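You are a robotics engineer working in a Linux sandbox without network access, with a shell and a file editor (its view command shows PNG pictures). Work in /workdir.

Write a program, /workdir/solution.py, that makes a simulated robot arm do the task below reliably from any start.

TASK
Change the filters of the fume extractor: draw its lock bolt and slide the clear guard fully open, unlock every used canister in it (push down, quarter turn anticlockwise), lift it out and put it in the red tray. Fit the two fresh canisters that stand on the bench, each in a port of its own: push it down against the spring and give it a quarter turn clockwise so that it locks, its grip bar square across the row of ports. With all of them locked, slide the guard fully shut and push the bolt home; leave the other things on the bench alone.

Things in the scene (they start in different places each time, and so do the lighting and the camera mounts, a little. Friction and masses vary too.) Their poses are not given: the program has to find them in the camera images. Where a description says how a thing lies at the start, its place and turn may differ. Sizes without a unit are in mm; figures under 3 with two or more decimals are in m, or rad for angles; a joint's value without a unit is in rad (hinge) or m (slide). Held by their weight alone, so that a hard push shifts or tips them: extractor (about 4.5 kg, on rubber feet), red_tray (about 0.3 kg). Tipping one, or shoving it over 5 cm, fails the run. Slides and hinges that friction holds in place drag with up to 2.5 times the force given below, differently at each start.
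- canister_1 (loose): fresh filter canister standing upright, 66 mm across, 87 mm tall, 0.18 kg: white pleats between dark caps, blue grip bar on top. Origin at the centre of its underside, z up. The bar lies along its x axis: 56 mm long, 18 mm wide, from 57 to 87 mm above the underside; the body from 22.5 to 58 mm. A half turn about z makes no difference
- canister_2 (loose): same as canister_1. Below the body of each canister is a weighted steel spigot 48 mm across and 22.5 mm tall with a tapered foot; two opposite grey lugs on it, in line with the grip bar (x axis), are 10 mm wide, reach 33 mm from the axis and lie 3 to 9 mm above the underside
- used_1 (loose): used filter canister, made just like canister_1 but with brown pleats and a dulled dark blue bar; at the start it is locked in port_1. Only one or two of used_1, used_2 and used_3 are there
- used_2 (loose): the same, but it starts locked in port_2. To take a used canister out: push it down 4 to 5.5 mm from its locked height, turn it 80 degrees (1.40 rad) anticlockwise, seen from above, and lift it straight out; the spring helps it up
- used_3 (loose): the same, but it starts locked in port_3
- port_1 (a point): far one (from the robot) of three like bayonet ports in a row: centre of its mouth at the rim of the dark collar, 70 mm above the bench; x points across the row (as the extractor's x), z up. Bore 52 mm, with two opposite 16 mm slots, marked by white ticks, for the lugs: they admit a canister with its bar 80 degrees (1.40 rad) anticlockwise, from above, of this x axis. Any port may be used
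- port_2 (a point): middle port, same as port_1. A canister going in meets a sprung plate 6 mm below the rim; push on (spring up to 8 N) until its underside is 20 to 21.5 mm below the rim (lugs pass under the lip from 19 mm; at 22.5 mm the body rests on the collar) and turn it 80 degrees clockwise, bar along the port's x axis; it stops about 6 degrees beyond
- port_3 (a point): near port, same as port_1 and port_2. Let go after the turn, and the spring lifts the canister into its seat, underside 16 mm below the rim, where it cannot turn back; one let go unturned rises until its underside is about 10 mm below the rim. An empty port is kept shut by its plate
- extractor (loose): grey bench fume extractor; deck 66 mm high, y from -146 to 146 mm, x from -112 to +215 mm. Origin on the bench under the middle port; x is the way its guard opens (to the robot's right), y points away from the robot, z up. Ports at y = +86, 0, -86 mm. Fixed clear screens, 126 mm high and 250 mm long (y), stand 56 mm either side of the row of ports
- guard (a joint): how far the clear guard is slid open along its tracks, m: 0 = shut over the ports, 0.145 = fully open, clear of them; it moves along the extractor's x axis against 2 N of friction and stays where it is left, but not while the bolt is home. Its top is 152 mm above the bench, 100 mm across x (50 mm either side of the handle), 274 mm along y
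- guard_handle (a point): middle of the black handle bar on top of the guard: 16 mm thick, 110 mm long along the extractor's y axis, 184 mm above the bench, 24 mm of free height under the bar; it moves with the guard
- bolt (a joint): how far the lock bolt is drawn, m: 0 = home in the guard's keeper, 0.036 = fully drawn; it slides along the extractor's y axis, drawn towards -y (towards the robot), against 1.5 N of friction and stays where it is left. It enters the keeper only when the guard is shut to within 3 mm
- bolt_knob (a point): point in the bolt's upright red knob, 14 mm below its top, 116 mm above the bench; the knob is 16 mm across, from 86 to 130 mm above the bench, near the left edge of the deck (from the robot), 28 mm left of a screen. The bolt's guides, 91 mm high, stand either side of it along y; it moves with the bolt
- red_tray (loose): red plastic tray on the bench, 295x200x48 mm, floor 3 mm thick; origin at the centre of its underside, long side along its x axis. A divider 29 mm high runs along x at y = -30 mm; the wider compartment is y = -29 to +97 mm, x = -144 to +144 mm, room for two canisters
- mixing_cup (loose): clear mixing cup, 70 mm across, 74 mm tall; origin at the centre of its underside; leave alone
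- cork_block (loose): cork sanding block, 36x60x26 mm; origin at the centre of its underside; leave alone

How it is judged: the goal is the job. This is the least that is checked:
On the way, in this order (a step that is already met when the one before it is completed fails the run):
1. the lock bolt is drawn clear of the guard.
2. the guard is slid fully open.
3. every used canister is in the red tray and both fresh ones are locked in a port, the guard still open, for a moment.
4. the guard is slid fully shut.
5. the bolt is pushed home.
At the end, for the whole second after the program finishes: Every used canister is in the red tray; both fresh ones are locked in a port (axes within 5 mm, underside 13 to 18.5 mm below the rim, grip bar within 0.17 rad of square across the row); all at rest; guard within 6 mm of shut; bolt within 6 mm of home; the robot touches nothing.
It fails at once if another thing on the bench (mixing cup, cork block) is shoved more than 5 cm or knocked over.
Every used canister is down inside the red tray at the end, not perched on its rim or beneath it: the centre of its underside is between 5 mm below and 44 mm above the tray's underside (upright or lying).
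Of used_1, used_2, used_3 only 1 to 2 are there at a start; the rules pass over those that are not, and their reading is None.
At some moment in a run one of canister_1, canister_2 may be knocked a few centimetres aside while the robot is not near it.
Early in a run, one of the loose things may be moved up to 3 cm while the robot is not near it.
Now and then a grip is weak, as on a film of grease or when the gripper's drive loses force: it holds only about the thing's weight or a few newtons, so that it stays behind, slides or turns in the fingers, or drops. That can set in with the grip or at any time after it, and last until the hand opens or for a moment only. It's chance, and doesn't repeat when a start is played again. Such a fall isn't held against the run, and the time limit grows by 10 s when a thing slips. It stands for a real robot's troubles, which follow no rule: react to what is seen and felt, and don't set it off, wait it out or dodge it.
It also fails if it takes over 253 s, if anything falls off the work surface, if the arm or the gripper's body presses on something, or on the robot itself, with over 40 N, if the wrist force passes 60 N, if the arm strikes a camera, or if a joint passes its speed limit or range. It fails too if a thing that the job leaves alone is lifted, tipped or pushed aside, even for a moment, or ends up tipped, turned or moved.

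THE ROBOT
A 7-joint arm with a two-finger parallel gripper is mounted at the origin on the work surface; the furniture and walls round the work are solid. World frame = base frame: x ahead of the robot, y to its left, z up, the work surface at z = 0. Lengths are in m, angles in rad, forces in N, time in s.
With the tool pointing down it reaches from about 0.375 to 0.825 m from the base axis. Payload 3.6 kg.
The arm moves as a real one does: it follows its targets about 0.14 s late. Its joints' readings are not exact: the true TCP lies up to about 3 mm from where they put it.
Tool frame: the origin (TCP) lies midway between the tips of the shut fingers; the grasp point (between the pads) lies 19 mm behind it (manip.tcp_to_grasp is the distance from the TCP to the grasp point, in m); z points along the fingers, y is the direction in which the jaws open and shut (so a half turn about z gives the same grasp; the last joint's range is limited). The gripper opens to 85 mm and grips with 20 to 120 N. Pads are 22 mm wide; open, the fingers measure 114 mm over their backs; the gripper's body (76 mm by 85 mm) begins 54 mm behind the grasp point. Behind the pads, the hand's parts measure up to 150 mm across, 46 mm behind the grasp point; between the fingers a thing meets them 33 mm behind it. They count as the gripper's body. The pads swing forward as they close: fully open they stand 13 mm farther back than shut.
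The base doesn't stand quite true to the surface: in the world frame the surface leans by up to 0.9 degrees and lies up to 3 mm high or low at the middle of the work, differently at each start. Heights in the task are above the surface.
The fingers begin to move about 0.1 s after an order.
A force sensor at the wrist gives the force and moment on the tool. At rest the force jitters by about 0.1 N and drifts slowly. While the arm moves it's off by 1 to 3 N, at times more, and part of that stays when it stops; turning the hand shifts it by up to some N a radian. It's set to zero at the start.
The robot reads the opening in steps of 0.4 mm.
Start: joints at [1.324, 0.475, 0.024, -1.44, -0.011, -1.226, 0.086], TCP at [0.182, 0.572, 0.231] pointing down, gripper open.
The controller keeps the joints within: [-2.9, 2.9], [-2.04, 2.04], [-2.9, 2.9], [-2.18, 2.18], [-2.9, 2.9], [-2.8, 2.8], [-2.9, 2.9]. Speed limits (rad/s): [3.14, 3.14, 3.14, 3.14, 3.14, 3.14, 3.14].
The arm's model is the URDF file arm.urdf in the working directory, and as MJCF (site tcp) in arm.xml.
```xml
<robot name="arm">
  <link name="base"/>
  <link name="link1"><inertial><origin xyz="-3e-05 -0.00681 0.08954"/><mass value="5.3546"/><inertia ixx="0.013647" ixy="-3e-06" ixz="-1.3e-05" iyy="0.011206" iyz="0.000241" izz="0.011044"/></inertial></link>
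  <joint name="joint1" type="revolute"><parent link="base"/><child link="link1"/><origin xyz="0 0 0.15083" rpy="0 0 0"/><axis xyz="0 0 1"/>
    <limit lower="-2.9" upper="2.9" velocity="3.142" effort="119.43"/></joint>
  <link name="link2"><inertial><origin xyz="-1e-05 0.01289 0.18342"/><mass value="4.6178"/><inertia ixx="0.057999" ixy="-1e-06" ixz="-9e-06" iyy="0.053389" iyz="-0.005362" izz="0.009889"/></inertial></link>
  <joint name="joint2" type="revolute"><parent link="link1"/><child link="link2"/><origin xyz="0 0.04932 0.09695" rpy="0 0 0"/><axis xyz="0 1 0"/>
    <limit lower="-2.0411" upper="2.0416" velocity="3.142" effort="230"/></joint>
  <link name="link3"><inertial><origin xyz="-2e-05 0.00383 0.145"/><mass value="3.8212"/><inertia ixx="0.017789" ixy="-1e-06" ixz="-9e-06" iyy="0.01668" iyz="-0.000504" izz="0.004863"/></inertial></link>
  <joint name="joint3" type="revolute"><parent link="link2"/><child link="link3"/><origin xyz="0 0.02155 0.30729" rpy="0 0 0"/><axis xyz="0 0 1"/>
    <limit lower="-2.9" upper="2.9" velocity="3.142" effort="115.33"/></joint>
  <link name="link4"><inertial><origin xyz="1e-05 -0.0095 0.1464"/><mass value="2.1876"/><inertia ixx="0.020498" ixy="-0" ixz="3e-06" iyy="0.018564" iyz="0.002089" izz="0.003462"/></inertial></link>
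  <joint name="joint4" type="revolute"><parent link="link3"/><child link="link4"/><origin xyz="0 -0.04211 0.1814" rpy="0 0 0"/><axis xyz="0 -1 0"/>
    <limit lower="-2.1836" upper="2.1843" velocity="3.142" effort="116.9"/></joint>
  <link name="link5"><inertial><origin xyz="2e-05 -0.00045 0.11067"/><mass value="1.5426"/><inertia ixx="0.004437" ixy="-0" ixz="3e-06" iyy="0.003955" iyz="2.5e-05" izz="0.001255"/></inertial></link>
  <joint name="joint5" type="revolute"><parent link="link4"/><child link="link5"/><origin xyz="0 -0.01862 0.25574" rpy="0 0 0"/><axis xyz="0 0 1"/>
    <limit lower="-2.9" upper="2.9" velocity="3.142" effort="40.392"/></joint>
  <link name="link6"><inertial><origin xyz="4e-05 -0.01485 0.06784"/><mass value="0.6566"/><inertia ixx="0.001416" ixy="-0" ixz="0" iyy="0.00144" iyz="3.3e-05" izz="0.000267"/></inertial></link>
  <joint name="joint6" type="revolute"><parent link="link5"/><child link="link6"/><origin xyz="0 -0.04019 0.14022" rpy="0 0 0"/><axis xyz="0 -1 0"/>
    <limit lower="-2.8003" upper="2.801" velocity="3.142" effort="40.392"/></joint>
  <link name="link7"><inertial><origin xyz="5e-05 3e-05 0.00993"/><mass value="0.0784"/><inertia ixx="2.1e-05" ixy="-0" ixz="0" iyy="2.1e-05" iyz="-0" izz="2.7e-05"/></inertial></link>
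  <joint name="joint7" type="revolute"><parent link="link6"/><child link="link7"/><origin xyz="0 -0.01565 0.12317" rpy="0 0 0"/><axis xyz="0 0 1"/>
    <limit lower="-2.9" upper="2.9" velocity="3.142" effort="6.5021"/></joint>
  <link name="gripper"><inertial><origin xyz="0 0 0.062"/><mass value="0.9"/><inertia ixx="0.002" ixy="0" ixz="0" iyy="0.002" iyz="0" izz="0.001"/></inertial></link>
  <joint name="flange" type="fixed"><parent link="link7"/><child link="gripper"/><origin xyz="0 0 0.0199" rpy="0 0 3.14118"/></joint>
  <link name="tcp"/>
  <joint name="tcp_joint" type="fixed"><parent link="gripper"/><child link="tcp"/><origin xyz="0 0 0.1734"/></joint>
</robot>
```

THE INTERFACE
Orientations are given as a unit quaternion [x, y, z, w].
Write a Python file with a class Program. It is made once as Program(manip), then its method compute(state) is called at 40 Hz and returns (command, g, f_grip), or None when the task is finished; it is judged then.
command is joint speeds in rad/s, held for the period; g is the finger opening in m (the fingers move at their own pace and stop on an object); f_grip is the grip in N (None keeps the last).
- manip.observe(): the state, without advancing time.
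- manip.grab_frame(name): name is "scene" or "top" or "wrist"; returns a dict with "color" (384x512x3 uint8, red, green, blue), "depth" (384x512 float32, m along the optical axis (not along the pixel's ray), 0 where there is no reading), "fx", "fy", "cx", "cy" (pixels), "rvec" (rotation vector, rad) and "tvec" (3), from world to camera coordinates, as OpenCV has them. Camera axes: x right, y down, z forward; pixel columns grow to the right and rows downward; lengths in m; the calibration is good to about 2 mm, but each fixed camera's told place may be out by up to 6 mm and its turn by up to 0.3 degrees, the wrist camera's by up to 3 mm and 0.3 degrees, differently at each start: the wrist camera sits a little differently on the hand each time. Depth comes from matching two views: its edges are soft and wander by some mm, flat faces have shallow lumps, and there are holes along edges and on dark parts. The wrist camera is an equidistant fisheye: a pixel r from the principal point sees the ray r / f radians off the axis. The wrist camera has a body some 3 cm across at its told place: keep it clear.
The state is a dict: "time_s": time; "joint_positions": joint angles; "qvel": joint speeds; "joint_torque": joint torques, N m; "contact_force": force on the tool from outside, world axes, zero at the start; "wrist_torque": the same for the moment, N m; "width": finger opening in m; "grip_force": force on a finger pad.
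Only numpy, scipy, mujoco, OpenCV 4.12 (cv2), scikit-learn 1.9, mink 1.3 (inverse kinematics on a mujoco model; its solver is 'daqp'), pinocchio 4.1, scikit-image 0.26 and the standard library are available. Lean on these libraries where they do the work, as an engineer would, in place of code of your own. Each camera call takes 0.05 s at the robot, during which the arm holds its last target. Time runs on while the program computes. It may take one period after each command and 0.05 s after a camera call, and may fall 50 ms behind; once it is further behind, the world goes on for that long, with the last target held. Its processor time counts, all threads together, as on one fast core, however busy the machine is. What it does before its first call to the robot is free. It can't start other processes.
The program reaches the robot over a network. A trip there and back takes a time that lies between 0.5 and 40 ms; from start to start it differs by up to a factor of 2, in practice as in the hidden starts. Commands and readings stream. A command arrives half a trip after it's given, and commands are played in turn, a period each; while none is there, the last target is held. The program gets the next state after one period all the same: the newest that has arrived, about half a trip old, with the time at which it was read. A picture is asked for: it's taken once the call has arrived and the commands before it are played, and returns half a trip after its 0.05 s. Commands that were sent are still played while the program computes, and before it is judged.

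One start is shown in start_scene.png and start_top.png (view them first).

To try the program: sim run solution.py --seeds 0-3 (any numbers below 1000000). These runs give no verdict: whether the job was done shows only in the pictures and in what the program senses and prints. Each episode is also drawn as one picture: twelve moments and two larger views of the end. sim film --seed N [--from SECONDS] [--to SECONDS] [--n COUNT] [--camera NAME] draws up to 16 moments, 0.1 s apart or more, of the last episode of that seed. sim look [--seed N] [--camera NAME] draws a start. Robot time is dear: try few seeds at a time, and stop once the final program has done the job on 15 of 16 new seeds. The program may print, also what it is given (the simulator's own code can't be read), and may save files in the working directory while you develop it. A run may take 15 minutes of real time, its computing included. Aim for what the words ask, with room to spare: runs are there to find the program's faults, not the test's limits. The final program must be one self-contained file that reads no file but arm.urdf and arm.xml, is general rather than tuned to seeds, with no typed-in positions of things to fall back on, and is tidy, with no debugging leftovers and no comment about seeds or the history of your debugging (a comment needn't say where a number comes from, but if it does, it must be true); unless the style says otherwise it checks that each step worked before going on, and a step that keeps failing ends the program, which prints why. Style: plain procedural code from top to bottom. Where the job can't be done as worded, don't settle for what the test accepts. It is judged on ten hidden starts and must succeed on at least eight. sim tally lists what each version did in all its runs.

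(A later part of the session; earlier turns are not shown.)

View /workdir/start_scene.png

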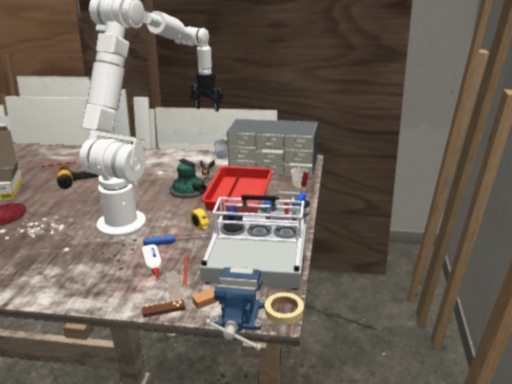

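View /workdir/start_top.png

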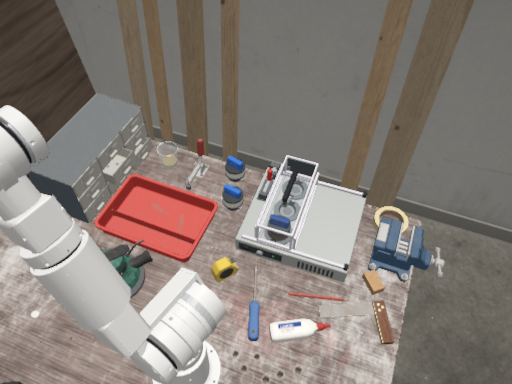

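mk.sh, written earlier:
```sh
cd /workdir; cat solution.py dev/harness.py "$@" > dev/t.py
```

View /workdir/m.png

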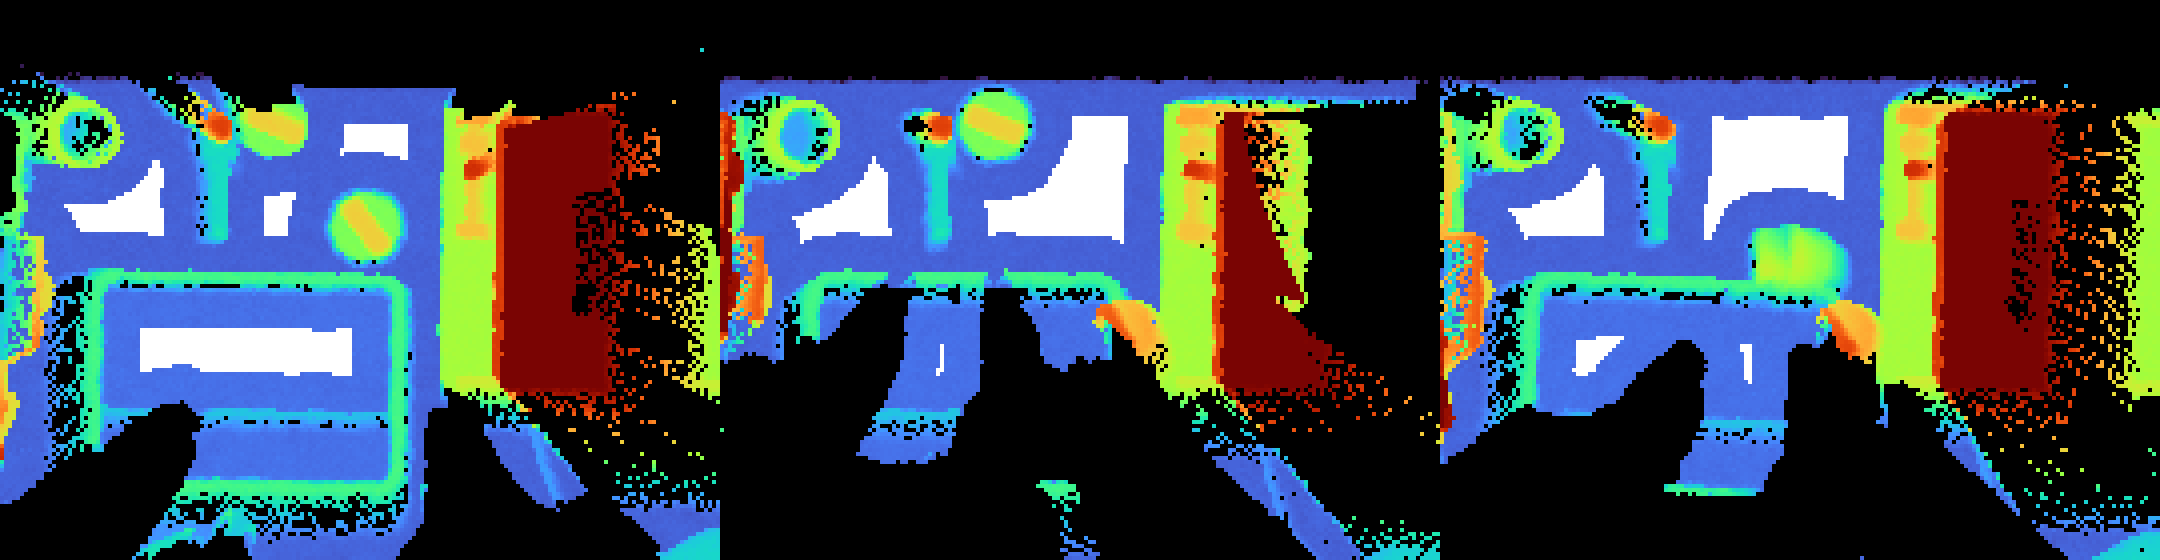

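```bash
cd /workdir; python - <<'E'
exec(open('dev/off.py').read())
fr,_=pickle.load(open('data/p1.pkl','rb'))
for k in ('c_top','d_wrist','e_wrist','c_scene'):
    P=cloud(fr[k],'wrist' in k)[fr[k]['depth']>0]
    for z0,z1 in((0,.2),(.2,.4),(.4,.7)):
        Q=P[(P[:,0]>.76)&(P[:,2]>z0)&(P[:,2]<z1)&(abs(P[:,1])<.6)]
        if len(Q): print(k,z0,np.percentile(Q[:,0],[.5,5,50]))
s=open('solution.py').read()
a=s.index('''            beside_bolt = search_places''');b=s.index('''            places = [robot.position] + places''')
s=s[:a]+'''            yield from stand_up(view, canister, *(yield from find_standing_room(extractor, tray)))
'''+s[b:]
s=s.replace('''def fetch_fresh(''','''def find_standing_room(extractor, tray):
    """A height map, and spots to stand a canister on: beside the bolt or, failing that, in the tray."""
    place = search_places(extractor, tray)[0]
    heights = height_map((yield from look_down_on(place, extractor.yaw + np.pi / 2, SURVEY_HEIGHT)))
    spots, room = free_spots(heights)
    distance = gap(spots.T, place)
    order = np.argsort(0.1 * distance - np.minimum(room, 0.06))
    order = order[distance[order] < 0.11][:200:20]
    return np.maximum(heights, tray.heights), np.vstack([spots[order], tray.spots])


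def fetch_fresh(''')
s=s.replace("2 * GUARD_SIZE[1] / 2","GUARD_SIZE[1]").replace("place_on(tray, 0, 0)","tray.centre")
open('solution.py','w').write(s)
E
cat > dev/x2.py <<'E'
# fault injection: open the jaws for a moment part-way through chosen carries
_carry=carry;_n=[0];_rng=np.random.default_rng()
def carry(underside,yaw):
    _n[0]+=1
    used=underside[2]<.04
    key='used' if used else 'fresh'
    inject=_todo.get(key,0)>0
    if inject: _todo[key]-=1
    g=_carry(underside,yaw);p0=robot.position;frac=_rng.uniform(*_range[key]);k=0
    while True:
        try: c=next(g)
        except StopIteration as e: return e.value
        if inject and k<7 and (k or gap(robot.position,p0)>frac*gap(underside,p0)):
            if k==0: report(f'INJECT drop at {tool_pose()[0]} frac {frac:.2f}')
            k+=1;c=(c[0],.021,c[2])
        yield c
_todo=dict(used=1,fresh=1);_range=dict(used=(.1,.55),fresh=(.1,.9))
E
sh dev/mk.sh dev/x2.py; time sim run dev/t.py --seeds 7-9
```

```text
c_top 0 [1.233  1.2543 1.3709]
c_top 0.2 [0.8367 1.2579 1.3201]
c_top 0.4 [0.7672 0.7674 0.7793]
d_wrist 0 [0.7644 0.7718 0.8132]
e_wrist 0 [0.7882 0.7953 0.8405]
c_scene 0 [1.2468 1.2505 1.3269]
c_scene 0.2 [1.2822 1.2902 1.336 ]
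c_scene 0.4 [1.2946 1.3031 1.3276]
seed 7: ran (139.22 s, 1.82 s of it while the program computed)
  peaks (forces smoothed over 0.04 s; joint_speed as a share of its limit): {'wrist_N': 15.31, 'joint_speed': 0.67}
  printed:
    [ 27.1 s] bolt drawn, to within 0.6 mm
    [ 40.5 s] guard open, to within 0.7 mm
    [ 47.3 s]     describe_bar [ 0.5057 -0.0661  0.1407] True hue 0.26
    [ 54.5 s]     bar_in_hand namespace(top=array([ 0.0003,  0.    , -0.0247]), pitch=np.float64(-0.0033038934690659844)) w 0.0174 g 44
    [ 54.5 s] the canister slipped or stuck in its port
    [ 57.8 s]     describe_bar [ 0.503  -0.0659  0.1464] True hue 0.26
    [ 66.6 s] INJECT drop at [ 0.4941 -0.0427  0.2258] frac 0.27
    [ 67.6 s]     bar_in_hand None w 0.0000 g 0
    [ 67.9 s] the canister dropped from the hand
    [ 76.5 s]     fit_canister [0.4021 0.002  0.0944] axis [0.0704 0.9937 0.087 ] hue 0.26
    [ 76.5 s] moving a canister that leans 85 degrees
    [ 76.5 s]     plan_grip [0.4088 0.071  0.0967] z [ 0.2794 -0.6297 -0.7249] x [ 0.3463  0.7702 -0.5356] w 0.018 cost 1.19
    [ 76.5 s]     plan_set_down [0.4221 0.1644 0.0704] z [ 0.3716 -0.6436 -0.6691] x [ 0.3346 -0.5795  0.7431] cost 0.14
    [ 95.0 s] used canister in the tray
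    [ 97.3 s]     describe_bar [ 0.4198 -0.0627  0.1407] True hue 0.26
    [114.9 s] used canister in the tray
    [121.0 s]     describe_bar [0.6185 0.1737 0.0856] True hue 0.47
    [128.8 s] INJECT drop at [0.5802 0.0894 0.2262] frac 0.53
    [129.6 s]     bar_in_hand None w 0.0000 g 0
    [129.9 s] the canister dropped from the hand
    [135.9 s]     fit_canister [0.5268 0.0532 0.0893] axis [-0.9629  0.2327  0.1364] hue 0.44
    [135.9 s]     describe_bar [0.4571 0.0705 0.1092] False hue 0.44
    [137.8 s] moving a canister that leans 82 degrees
    [137.8 s]     plan_grip None
    [137.8 s] giving up: there is no room to grip a canister where it lies
    data/r20532_66.pkl
seed 8: ran (116.34 s, 1.37 s of it while the program computed)
  peaks (forces smoothed over 0.04 s; joint_speed as a share of its limit): {'wrist_N': 16.08, 'joint_speed': 0.72}
  printed:
    [ 28.6 s] bolt drawn, to within 0.0 mm
    [ 42.8 s] guard open, to within 0.1 mm
    [ 50.0 s]     describe_bar [ 0.4152 -0.0672  0.1406] True hue 0.28
    [ 59.7 s] INJECT drop at [ 0.4158 -0.053   0.2263] frac 0.20
    [ 60.8 s]     bar_in_hand None w 0.0000 g 0
    [ 61.0 s] the canister dropped from the hand
    [ 71.3 s]     fit_canister [ 0.4006 -0.0051  0.0902] axis [-0.0553  0.9698  0.2377] hue 0.28
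    [ 71.3 s] moving a canister that leans 76 degrees
    [ 71.3 s]     plan_grip [0.3998 0.0607 0.0988] z [ 0.3032 -0.4694 -0.8293] x [ 0.1986  0.8823 -0.4268] w 0.056 cost 1.21
    [ 71.3 s]     plan_set_down [0.4051 0.1579 0.0682] z [ 0.4777 -0.5693 -0.6691] x [ 0.4301 -0.5126  0.7431] cost 0.12
    [ 90.5 s] used canister in the tray
    [ 96.5 s]     describe_bar [0.6336 0.1426 0.0857] True hue 0.42
    [104.6 s] INJECT drop at [0.5725 0.0449 0.2269] frac 0.67
    [105.3 s]     bar_in_hand None w 0.0000 g 0
    [105.6 s] the canister dropped from the hand
    [109.7 s]     describe_bar [ 0.4883 -0.0823  0.1264] False hue 0.37
    [112.8 s]     fit_canister [ 0.4845 -0.01    0.0997] axis [ 0.021  -0.9972  0.0721] hue 0.37
    [112.8 s]     describe_bar [ 0.4883 -0.0824  0.1261] False hue 0.37
    [114.9 s] moving a canister that leans 86 degrees
    [114.9 s]     plan_grip None
    [114.9 s] giving up: there is no room to grip a canister where it lies
    data/r20506_69.pkl
seed 9: stopped at 199.62 s: the program stopped with an error, or used up its computing time (199.62 s, 1.99 s of it while the program computed)
  peaks (forces smoothed over 0.04 s; joint_speed as a share of its limit): {'wrist_N': 16.5, 'joint_speed': 0.7}
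  printed:
    Traceback (most recent call last):
      File "/workdir/dev/t.py", line 1051, in compute
        pickle.dump((_V,np.array(_L)),open(fn,'wb'));print(fn)
        ~~~~~~~~~~~^^^^^^^^^^^^^^^^^^^^^^^^^^^^^^^^^
    OSError: [Errno 27] File too large
    [ 30.3 s] bolt drawn, to within 0.4 mm
    [ 44.2 s] guard open, to within 0.1 mm
    [ 50.1 s]     describe_bar [ 0.5962 -0.0667  0.1407] True hue 0.24
    [ 60.3 s] INJECT drop at [0.5405 0.002  0.2261] frac 0.50
    [ 61.2 s]     bar_in_hand None w 0.0000 g 0
    [ 61.5 s] the canister dropped from the hand
    [ 69.9 s] moving a canister that leans 0 degrees
    [ 69.9 s]     plan_grip [0.4753 0.096  0.0664] z [ 0.0007 -0.0057 -1.    ] x [ 0.8567 -0.5158  0.0036] w 0.018 cost 0.10
    [ 69.9 s]     plan_set_down [0.42   0.176  0.0698] z [-0. -0. -1.] x [0.9397 0.342  0.    ] cost 0.00
    [ 85.7 s] used canister in the tray
    [ 88.3 s]     describe_bar [ 0.5103 -0.0709  0.1407] True hue 0.24
    [106.5 s] used canister in the tray
    [112.6 s]     describe_bar [0.5296 0.1397 0.0858] True hue 0.38
    [120.2 s] INJECT drop at [0.5277 0.1126 0.2264] frac 0.30
    [121.2 s]     bar_in_hand None w 0.0000 g 0
    [121.5 s] the canister dropped from the hand
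    [128.4 s]     describe_bar [0.6297 0.1526 0.0859] True hue 0.39
    [148.6 s]     describe_bar [ 0.5097 -0.0711  0.1407] True hue 0.35
    [148.6 s] fresh canister locked, 16.3 mm deep and -0.0 degrees from square
    [152.7 s]     describe_bar [0.5255 0.1486 0.086 ] True hue 0.37
    [173.1 s]     describe_bar [ 0.4248 -0.0743  0.1406] True hue 0.36
    [173.1 s] fresh canister locked, 16.4 mm deep and 0.3 degrees from square
    [190.3 s] guard shut, to within 0.3 mm
    [199.6 s] bolt pushed home, to within 0.5 mm
    [199.6 s] filters changed
seed 7 drawn, picture: /workdir/pics/film_10_7.png
seed 8 drawn, picture: /workdir/pics/film_10_8.png
seed 9 drawn, picture: /workdir/pics/film_10_9.png
3 run

real	3m32.489s
user	0m0.021s
sys	0m0.010s
```

```bash
cd /workdir; python - <<'E'
import sys;sys.path.insert(0,'dev')
from v import *
A,_=pickle.load(open('data/r20532_66.pkl','rb'));B,_=pickle.load(open('data/r20506_69.pkl','rb'))
sheet([v for v in A if 68<v['t']<77][-3:]+A[-3:]+[v for v in B if 62<v['t']<72][-3:]+B[-3:])
print([round(v['t'],1) for v in A if 66<v['t']<96])
E
```

View /workdir/m2.png

```text
[67.6, 70.5, 73.4, 74.9, 76.5, 95.0]
```

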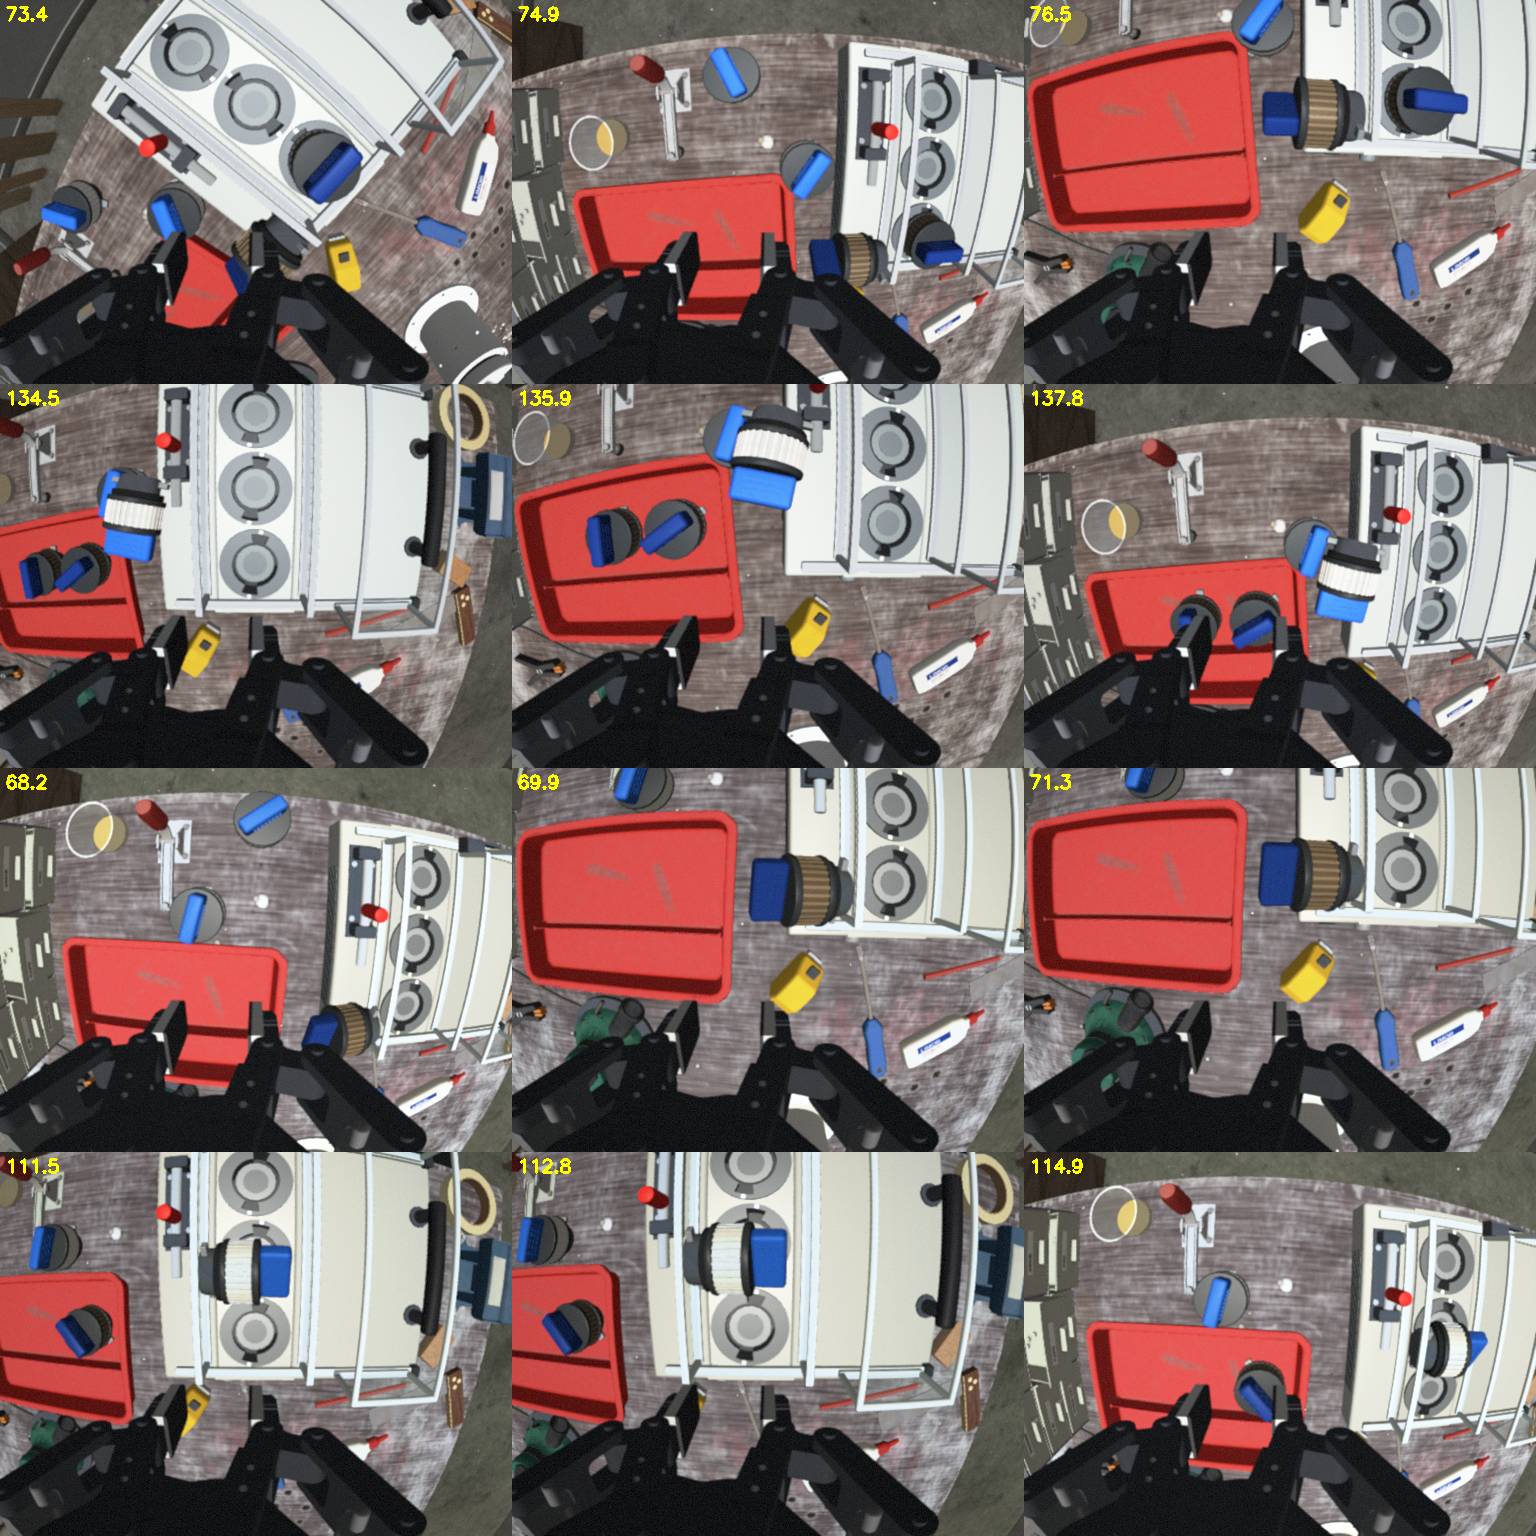

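```bash
cd /workdir; python - <<'E'
s=open('solution.py').read()
a=s.index('def best_reachable');b=s.index('# ---------------------------------------------------------------- measuring the extractor')
s=s[:a]+'''def within_reach(position, rotation):
    """Whether the arm can come in to a tool pose, away from the wrist's limits and singularity."""
    if abs(bearing(rotation[:, 0]) - bearing(position)) > 2.3:
        return False
    joints = mink.Configuration(robot.model, robot.joints.q)
    return all(solve_joints(joints, point, rotation, steps) < 0.002 and joints.q[5] < -0.3
               for point, steps in ((position - 0.04 * rotation[:, 2], 70), (position, 10)))


def list_grips(canister, heights):
    """Slanting grips that have room, best first: across the bar, on its ends, or on the body."""
    along, across, axis = canister.rotation.T
    level = np.cross(axis, UP) / max(np.linalg.norm(np.cross(axis, UP)), 1e-6)
    on_bar, on_body = np.radians(np.arange(-60, 61, 12)), np.radians([72, 78, 84, 90])
    kinds = [(across, BAR_WIDTH, BAR_MIDDLE + 0.001, 0.005, on_bar),
             (along, BAR_LENGTH, BAR_MIDDLE + 0.001, 0.005, on_bar)]
    kinds += [(turned(roll * axis) @ level, 2 * BODY_RADIUS, BODY_MIDDLE, 0.010, on_body)
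              for roll in (0.0, -0.3, 0.3) if axis[2] < 0.8]
    grips = []
    for jaw, width, height, overlap, slants in kinds:
        hand = hand_points(width)
        for slant, side in product(slants, (1, -1)):
            ahead = -turned(slant * jaw) @ axis
            rotation = np.column_stack([np.cross(side * jaw, ahead), side * jaw, ahead])
            position = canister.underside + height * axis + (pad_setback(width) + overlap) * ahead
            tilt, room = np.arccos(min(-ahead[2], 1.0)), clearance(heights, hand, position, rotation)
            if tilt < 1.0 and room > -0.004:
                grips.append(SimpleNamespace(
                    position=position, rotation=rotation, width=width, slant=slant, hand=hand,
                    cost=tilt + 0.8 * abs(slant) + 5 * width + 100 * max(0.008 - room, 0)))
    return sorted(grips, key=lambda grip: grip.cost)


def plan_set_down(canister, grip, heights, spots):
    """A tool pose that stands the gripped canister on one of the spots, or None.

    To spare the hand a steep tilt the canister may be left leaning; its weighted spigot rights it.
    """
    lean = np.clip(abs(grip.slant) - np.radians(45), 0.0, np.radians(25))
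    jaw = np.cross(canister.rotation[:, 2], -grip.rotation[:, 2])
    righting = canister.rotation.T @ turned(-lean * jaw / max(np.linalg.norm(jaw), 1e-6))
    for spot in spots:
        rotations = [turned(yaw * UP) @ righting for yaw in np.radians(np.arange(0, 360, 15))]
        for turn in sorted(rotations, key=lambda turn: -(turn @ grip.rotation)[0, 0]):
            position = (spot + SPIGOT_RADIUS * np.sin(lean) * UP
                        + turn @ (grip.position - canister.underside))
            rotation = turn @ grip.rotation
            if clearance(heights, grip.hand, position, rotation) > 0.01 and within_reach(position, rotation):
                return position, rotation
    return None


def plan_stand_up(view, canister, heights, spots):
    """A grip on a canister where it lies, and the tool pose that then stands it up."""
    for grip in list_grips(canister, height_map(view, canister)):
        if within_reach(grip.position, grip.rotation):
            goal = plan_set_down(canister, grip, heights, spots)
            if goal is not None:
                return grip, *goal
    raise Failure("there is no room to pick a canister up where it lies and stand it up")


'''+s[b:]
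a=s.index('    grip = plan_grip(canister');b=s.index('    yield from rise(SURVEY_HEIGHT)\n    if ((yield from close_on')
s=s[:a]+'    grip, position, rotation = plan_stand_up(view, canister, heights, spots)\n'+s[b:]
s=s.replace('at_height(goal.position, SURVEY_HEIGHT), goal.rotation','at_height(position, SURVEY_HEIGHT), rotation').replace('goal.position + 0.015','position + 0.015')
s=s.replace('BODY_TOP, BODY_RADIUS, SPIGOT_TOP, SPIGOT_RADIUS = 0.058, 0.033, 0.0225, 0.024','BODY_TOP, BODY_MIDDLE, BODY_RADIUS, SPIGOT_TOP, SPIGOT_RADIUS = 0.058, 0.040, 0.033, 0.0225, 0.024')
open('solution.py','w').write(s)
s=open('dev/harness.py').read()
s=s.replace("_wrap('plan_grip',lambda r,a:f'{r.position} z {r.rotation[:,2]} x {r.rotation[:,0]} w {r.width} cost {r.cost:.2f}')\n","").replace("_wrap('plan_set_down',lambda r,a:f'{r.position} z {r.rotation[:,2]} x {r.rotation[:,0]} cost {r.cost:.2f}')","_wrap('plan_stand_up',lambda r,a:f'{r[0].position} z {r[0].rotation[:,2]} w {r[0].width} slant {np.degrees(r[0].slant):.0f} -> {r[1]} z {r[2][:,2]} x {r[2][:,0]}')")
s=s.replace("frame=v.frame,","frame={**v.frame,'depth':(v.frame['depth']*1e4).clip(0,65000).astype(np.uint16)},").replace("pickle.dump((_V,","pickle.dump((_V[-64:],")
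open('dev/harness.py','w').write(s)
s=open('dev/off.py').read()
s=s.replace("def view(m,v):\n","def view(m,v):\n    if v['frame']['depth'].dtype==np.uint16: v['frame']['depth']=v['frame']['depth'].astype(np.float32)/1e4\n")
open('dev/off.py','w').write(s)
E
ls -laS data | head -4
cat > dev/feas.py <<'E'
exec(open('dev/off.py').read())
import time
from scipy.spatial.transform import Rotation
m=load('solution.py')
for fn in('data/r20532_66.pkl','data/r20506_69.pkl'):
    V,L=pickle.load(open(fn,'rb'))
    m.Program(types.SimpleNamespace(observe=lambda:V[-1]['state']));m.robot.eye_on_tool=np.array([.074,.02,-.142])
    tv=[v for v in V if v['position'][0]<.33 and v['cam']=='wrist'][-1];w=view(m,tv);TH=m.height_map(w);tray=m.find_tray(w)
    sp,room=m.free_spots(TH);x,y=m.seen_from(tray,sp);k=(abs(x)<.0975)&(abs(y-.034)<.015);ts=sp[k][np.argsort(-room[k])][:200:20]
    wb=view(m,V[-1]);H=m.height_map(wb);spots,room=m.free_spots(H);d=m.gap(spots.T,wb.eye)
    o=np.argsort(.1*d-np.minimum(room,.06));o=o[d[o]<.11][:200:20];S=np.vstack([spots[o],ts]);H=np.maximum(H,TH);print(len(o),len(ts))
    w=view(m,V[-2]);p=m.patch_near(w,w.eye);c=m.fit_canister(w,p)
    def tr(w,c):
        t=time.time()
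        try:
            g,P,R=m.plan_stand_up(w,c,H,S);print(' ok',g.width,round(np.degrees(g.slant)),g.rotation[:,2],'->',P,R[:,2],round(time.time()-t,1))
        except m.Failure: print(' FAIL',len(m.list_grips(c,m.height_map(w,c))),round(time.time()-t,1))
    tr(w,c)
    rng=np.random.default_rng(0);base=spots[o[0]]
    for az in range(0,360,30):
        R=Rotation.from_euler('ZYZ',[az,63 if az%60 else 88,rng.uniform(45,135)],degrees=True).as_matrix()
        c=types.SimpleNamespace(rotation=R,underside=base-R[:,2]*[.04,.04,0]+[0,0,.02 if az%60 else .032]);print(az,end='');tr(wb,c)
E
OMP_NUM_THREADS=1 python dev/feas.py
```

```text
total 388180
-rw-r--r-- 1 agent agent 67108864 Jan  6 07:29 r20592_22.pkl
-rw-r--r-- 1 agent agent 65779471 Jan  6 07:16 r19788_6.pkl
-rw-r--r-- 1 agent agent 64392000 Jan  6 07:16 r19786_44.pkl
10 4
 ok 0.066 78 [ 0.0705 -0.017  -0.9974] -> [0.5649 0.1412 0.0346] [-0.798   0.0315 -0.6018] 0.1
0 ok 0.066 72 [-0.2756  0.     -0.9613] -> [0.6106 0.1939 0.0334] [-0.0341  0.7306 -0.682 ] 0.6
30 ok 0.056 -60 [ 0.0858 -0.3042 -0.9487] -> [0.6147 0.1213 0.0681] [ 0.5    -0.5    -0.7071] 0.2
60 ok 0.066 84 [-0.2902  0.0852 -0.9532] -> [0.5638 0.1408 0.0361] [-0.8569  0.0224 -0.515 ] 1.3
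90 ok 0.056 -24 [ 0.28   -0.6801 -0.6776] -> [0.6002 0.1389 0.0622] [ 0.3929 -0.1053 -0.9135] 0.1
120 ok 0.066 84 [-0.2189 -0.2087 -0.9532] -> [0.5639 0.1378 0.0361] [-0.8551 -0.0597 -0.515 ] 0.3
150 ok 0.056 -24 [ 0.4546 -0.5461 -0.7036] -> [0.5917 0.14   0.0622] [-0.4067  0.     -0.9135] 0.1
180 ok 0.066 84 [ 0.0698 -0.     -0.9976] -> [0.5639 0.137  0.0361] [-0.8534 -0.0807 -0.515 ] 0.1
210 ok 0.056 -60 [ 0.2199 -0.2257 -0.949 ] -> [0.5696 0.14   0.0681] [-0.7071  0.     -0.7071] 0.1
240 ok 0.066 84 [ 0.0349  0.0604 -0.9976] -> [0.5639 0.1422 0.0361] [-0.8552  0.0587 -0.515 ] 0.1
270 ok 0.066 72 [-0.     -0.1564 -0.9877] -> [0.605  0.2018 0.0326] [-0.0745  0.7276 -0.682 ] 0.3
300 ok 0.066 84 [-0.2902 -0.0852 -0.9532] -> [0.5638 0.1403 0.0361] [-0.8571  0.0092 -0.515 ] 0.3
330 ok 0.056 -24 [-0.7345  0.0934 -0.6721] -> [0.6002 0.1389 0.0622] [ 0.3929 -0.1053 -0.9135] 0.1
10 10
 ok 0.066 84 [-0.0007  0.0325 -0.9995] -> [0.426  0.2891 0.0385] [ 0.6935 -0.5038 -0.515 ] 0.2
0 ok 0.066 84 [-0.0698  0.     -0.9976] -> [0.4286 0.2932 0.0385] [ 0.7615 -0.3935 -0.515 ] 0.2
30 ok 0.056 -48 [-0.1116 -0.368  -0.9231] -> [0.5691 0.129  0.0664] [-0.183  -0.683  -0.7071] 0.1
60 ok 0.066 84 [-0.0349 -0.0604 -0.9976] -> [0.4253 0.2358 0.0384] [ 0.5659 -0.6438 -0.515 ] 0.2
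90 ok 0.066 72 [ 0.      0.1564 -0.9877] -> [0.5983 0.0937 0.0347] [ 0.3491 -0.6426 -0.682 ] 0.2
120 ok 0.066 84 [ 0.0349 -0.0604 -0.9976] -> [0.4284 0.2928 0.0385] [ 0.7555 -0.405  -0.515 ] 0.2
150 ok 0.066 72 [-0.1355  0.0782 -0.9877] -> [0.5423 0.1437 0.034 ] [-0.7257  0.091  -0.682 ] 0.1
180 ok 0.066 84 [ 0.0698 -0.     -0.9976] -> [0.5519 0.133  0.0363] [-0.8534 -0.0807 -0.515 ] 0.1
210 ok 0.056 -60 [ 0.2199 -0.2257 -0.949 ] -> [0.5456 0.14   0.069 ] [-0.7071  0.     -0.7071] 0.1
240 ok 0.066 84 [ 0.0349  0.0604 -0.9976] -> [0.5524 0.1298 0.0363] [-0.8412 -0.1646 -0.515 ] 0.1
270 ok 0.066 72 [-0.     -0.1564 -0.9877] -> [0.6015 0.0957 0.0347] [ 0.4283 -0.5928 -0.682 ] 0.2
300 ok 0.066 84 [-0.0349  0.0604 -0.9976] -> [0.4283 0.2927 0.0385] [ 0.7538 -0.408  -0.515 ] 0.2
330 ok 0.056 -12 [-0.7699  0.2755 -0.5756] -> [0.5742 0.14   0.0624] [ 0.2079  0.     -0.9781] 0.1
```

```bash
cd /workdir; rm data/r1* data/r20592*; python - <<'E'
s=open('solution.py').read()
s=s.replace("(0.050, 0.0, 0.050, 0.170, 0.300)]                  # wrist","(0.055, 0.0, 0.055, 0.170, 0.370)]                  # wrist")
s=s.replace('''    extractor = SimpleNamespace(centre=guard.centre, yaw=guard.yaw, guard_x''','''    robot.overview = height_map(view)
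    extractor = SimpleNamespace(centre=guard.centre, yaw=guard.yaw, guard_x''')
s=s.replace('''    for grip in list_grips(canister, height_map(view, canister)):''','''    heights = np.where(np.isfinite(heights), heights, robot.overview)
    for grip in list_grips(canister, height_map(view, canister)):''')
open('solution.py','w').write(s)
E
sed -i 's/^_todo=.*/_todo=dict(used=0,fresh=1);_range=dict(used=(.1,.55),fresh=(.35,.9))/' dev/x2.py
sh dev/mk.sh dev/x2.py; time sim run dev/t.py --seeds 10-13
```

```text
seed 10: ran (190.07 s, 1.89 s of it while the program computed)
  peaks (forces smoothed over 0.04 s; joint_speed as a share of its limit): {'wrist_N': 19.18, 'joint_speed': 0.7}
  printed:
    [ 27.5 s] bolt drawn, to within 0.0 mm
    [ 41.3 s] guard open, to within 0.1 mm
    [ 49.4 s]     describe_bar [ 0.5165 -0.0785  0.1406] True hue 0.28
    [ 66.7 s] used canister in the tray
    [ 69.3 s]     describe_bar [ 0.4306 -0.0739  0.1405] True hue 0.28
    [ 87.2 s] used canister in the tray
    [ 93.8 s]     describe_bar [0.5667 0.1023 0.0859] True hue 0.45
    [ 99.3 s]     bar_in_hand namespace(top=array([ 0.0009,  0.    , -0.0171]), pitch=np.float64(-0.020048085556500415)) w 0.0163 g 75
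    [ 99.3 s] the canister did not come up with the hand
    [104.2 s]     describe_bar [0.5673 0.1037 0.0859] True hue 0.45
    [111.9 s] INJECT drop at [0.5573 0.0637 0.2261] frac 0.41
    [112.7 s]     bar_in_hand None w 0.0000 g 0
    [113.0 s] the canister dropped from the hand
    [119.2 s]     describe_bar [0.5906 0.0674 0.086 ] True hue 0.43
    [137.8 s]     describe_bar [ 0.5157 -0.0778  0.1406] True hue 0.40
    [137.8 s] fresh canister locked, 16.4 mm deep and -0.0 degrees from square
    [142.7 s]     describe_bar [0.6489 0.0985 0.086 ] True hue 0.46
    [162.2 s]     describe_bar [ 0.4298 -0.0734  0.1405] True hue 0.40
    [162.2 s] fresh canister locked, 16.5 mm deep and 0.2 degrees from square
    [180.2 s] guard shut, to within 0.5 mm
    [188.7 s] bolt pushed home, to within 0.0 mm
    [188.7 s] filters changed
    data/r20904_25.pkl
seed 11: ran (192.75 s, 1.44 s of it while the program computed)
  peaks (forces smoothed over 0.04 s; joint_speed as a share of its limit): {'wrist_N': 18.37, 'joint_speed': 0.7}
  printed:
    [ 28.7 s] bolt drawn, to within 0.9 mm
    [ 43.3 s] guard open, to within 0.3 mm
    [ 50.4 s]     describe_bar [ 0.6022 -0.0604  0.1407] True hue 0.25
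    [ 58.6 s]     bar_in_hand namespace(top=array([ 0.001 ,  0.    , -0.0236]), pitch=np.float64(0.0024376027132221893)) w 0.0170 g 49
    [ 58.6 s] the canister did not come up with the hand
    [ 63.1 s]     describe_bar [ 0.6017 -0.0602  0.1467] True hue 0.26
    [ 80.3 s] used canister in the tray
    [ 86.8 s]     describe_bar [0.5826 0.1784 0.0858] True hue 0.42
    [ 95.3 s] INJECT drop at [0.5381 0.0209 0.2266] frac 0.83
    [ 96.0 s]     bar_in_hand None w 0.0000 g 0
    [ 96.2 s] the canister dropped from the hand
    [ 99.0 s]     describe_bar [ 0.512  -0.0605  0.1528] False hue 0.36
    [101.9 s]     fit_canister [ 0.5088 -0.0457  0.0673] axis [ 0.0391 -0.2131  0.9762] hue 0.36
    [101.9 s]     describe_bar [ 0.5117 -0.0605  0.1528] False hue 0.36
    [104.1 s] moving a canister that leans 13 degrees
    [104.1 s]     plan_stand_up [ 0.5114 -0.0601  0.1331] z [-0.0391  0.2131 -0.9762] w 0.018 slant 0 -> [0.548  0.168  0.0672] z [ 0.  0. -1.] x [ 1. -0.  0.]
    [120.4 s]     describe_bar [0.5478 0.1694 0.0858] True hue 0.42
    [139.7 s]     describe_bar [ 0.5157 -0.0544  0.1406] True hue 0.38
    [139.7 s] fresh canister locked, 16.4 mm deep and 0.0 degrees from square
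    [145.2 s]     describe_bar [0.6313 0.1234 0.086 ] True hue 0.42
    [164.1 s]     describe_bar [ 0.4299 -0.0483  0.1405] True hue 0.38
    [164.1 s] fresh canister locked, 16.5 mm deep and 0.2 degrees from square
    [182.0 s] guard shut, to within 0.1 mm
    [191.4 s] bolt pushed home, to within 0.1 mm
    [191.4 s] filters changed
    data/r20908_29.pkl
seed 12: ran (183.02 s, 1.55 s of it while the program computed)
  peaks (forces smoothed over 0.04 s; joint_speed as a share of its limit): {'wrist_N': 16.44, 'joint_speed': 0.71}
  printed:
    [ 29.0 s] bolt drawn, to within 0.4 mm
    [ 43.1 s] guard open, to within 0.3 mm
    [ 50.1 s]     describe_bar [ 0.5853 -0.0684  0.1407] True hue 0.27
    [ 68.5 s] used canister in the tray
    [ 73.8 s]     describe_bar [0.59   0.1738 0.0858] True hue 0.48
    [ 81.2 s] INJECT drop at [0.572  0.1303 0.2256] frac 0.38
    [ 82.2 s]     bar_in_hand None w 0.0000 g 0
    [ 82.4 s] the canister dropped from the hand
    [ 90.3 s]     describe_bar [0.6378 0.1189 0.0861] True hue 0.45
    [109.5 s]     describe_bar [ 0.4986 -0.0644  0.1406] True hue 0.40
    [109.5 s] fresh canister locked, 16.4 mm deep and -0.1 degrees from square
    [114.9 s]     fit_canister [0.5875 0.1416 0.0164] axis [0.0779 0.8897 0.4498] hue 0.37
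    [114.9 s]     describe_bar [0.5914 0.2044 0.0684] False hue 0.37
    [116.4 s] moving a canister that leans 63 degrees
    [116.4 s]     plan_stand_up [0.5908 0.1799 0.0168] z [ 0.0132  0.1512 -0.9884] w 0.066 slant 72 -> [0.5298 0.0621 0.0359] z [-0.0536 -0.7294 -0.682 ] x [-0.05   -0.6802  0.7314]
    [135.8 s]     describe_bar [0.5299 0.1117 0.086 ] True hue 0.44
    [155.0 s]     describe_bar [ 0.4138 -0.0595  0.1405] True hue 0.40
    [155.0 s] fresh canister locked, 16.5 mm deep and 0.2 degrees from square
    [172.4 s] guard shut, to within 0.1 mm
    [181.7 s] bolt pushed home, to within 0.0 mm
    [181.7 s] filters changed
    data/r20893_59.pkl
seed 13: ran (191.47 s, 1.81 s of it while the program computed)
  peaks (forces smoothed over 0.04 s; joint_speed as a share of its limit): {'wrist_N': 19.46, 'joint_speed': 0.75}
  printed:
    [ 28.1 s] bolt drawn, to within 0.3 mm
    [ 41.7 s] guard open, to within 0.2 mm
    [ 48.1 s]     describe_bar [ 0.5102 -0.0675  0.1406] True hue 0.25
    [ 65.3 s] used canister in the tray
    [ 72.3 s]     describe_bar [0.6195 0.1099 0.0864] True hue 0.43
    [ 78.0 s]     bar_in_hand namespace(top=array([ 0.0002,  0.    , -0.0203]), pitch=np.float64(-0.0016364607982270942)) w 0.0163 g 71
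    [ 78.0 s] the canister did not come up with the hand
    [ 82.8 s]     describe_bar [0.6199 0.11   0.0864] True hue 0.43
    [ 90.5 s] INJECT drop at [0.5771 0.0391 0.2261] frac 0.61
    [ 91.2 s]     bar_in_hand None w 0.0000 g 0
    [ 91.5 s] the canister dropped from the hand
    [ 96.1 s]     describe_bar [ 0.539  -0.0878  0.1211] False hue 0.36
    [ 99.7 s]     fit_canister [ 0.5391 -0.0159  0.0993] axis [ 0.0224 -0.996   0.086 ] hue 0.36
    [ 99.7 s]     describe_bar [ 0.539  -0.0877  0.1213] False hue 0.36
    [101.6 s] moving a canister that leans 85 degrees
    [101.6 s]     plan_stand_up [ 0.54   -0.0554  0.0849] z [-0.0004  0.0186 -0.9998] w 0.066 slant 84 -> [0.4324 0.247  0.0402] z [ 0.6489 -0.5601 -0.515 ] x [ 0.3899 -0.3365  0.8572]
    [121.2 s]     describe_bar [0.4056 0.2743 0.0884] True hue 0.42
    [140.7 s]     describe_bar [ 0.5098 -0.0671  0.1407] True hue 0.39
    [140.7 s] fresh canister locked, 16.3 mm deep and 0.2 degrees from square
    [145.1 s]     describe_bar [0.5536 0.2195 0.0858] True hue 0.46
    [164.2 s]     describe_bar [ 0.4236 -0.0645  0.1406] True hue 0.39
    [164.2 s] fresh canister locked, 16.4 mm deep and 0.1 degrees from square
    [181.6 s] guard shut, to within 0.1 mm
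    [190.1 s] bolt pushed home, to within 0.3 mm
    [190.1 s] filters changed
    data/r20910_81.pkl
seed 10 drawn, picture: /workdir/pics/film_14_10.png
seed 11 drawn, picture: /workdir/pics/film_14_11.png
seed 12 drawn, picture: /workdir/pics/film_14_12.png
seed 13 drawn, picture: /workdir/pics/film_14_13.png
4 run

real	3m47.342s
user	0m0.025s
sys	0m0.010s
```

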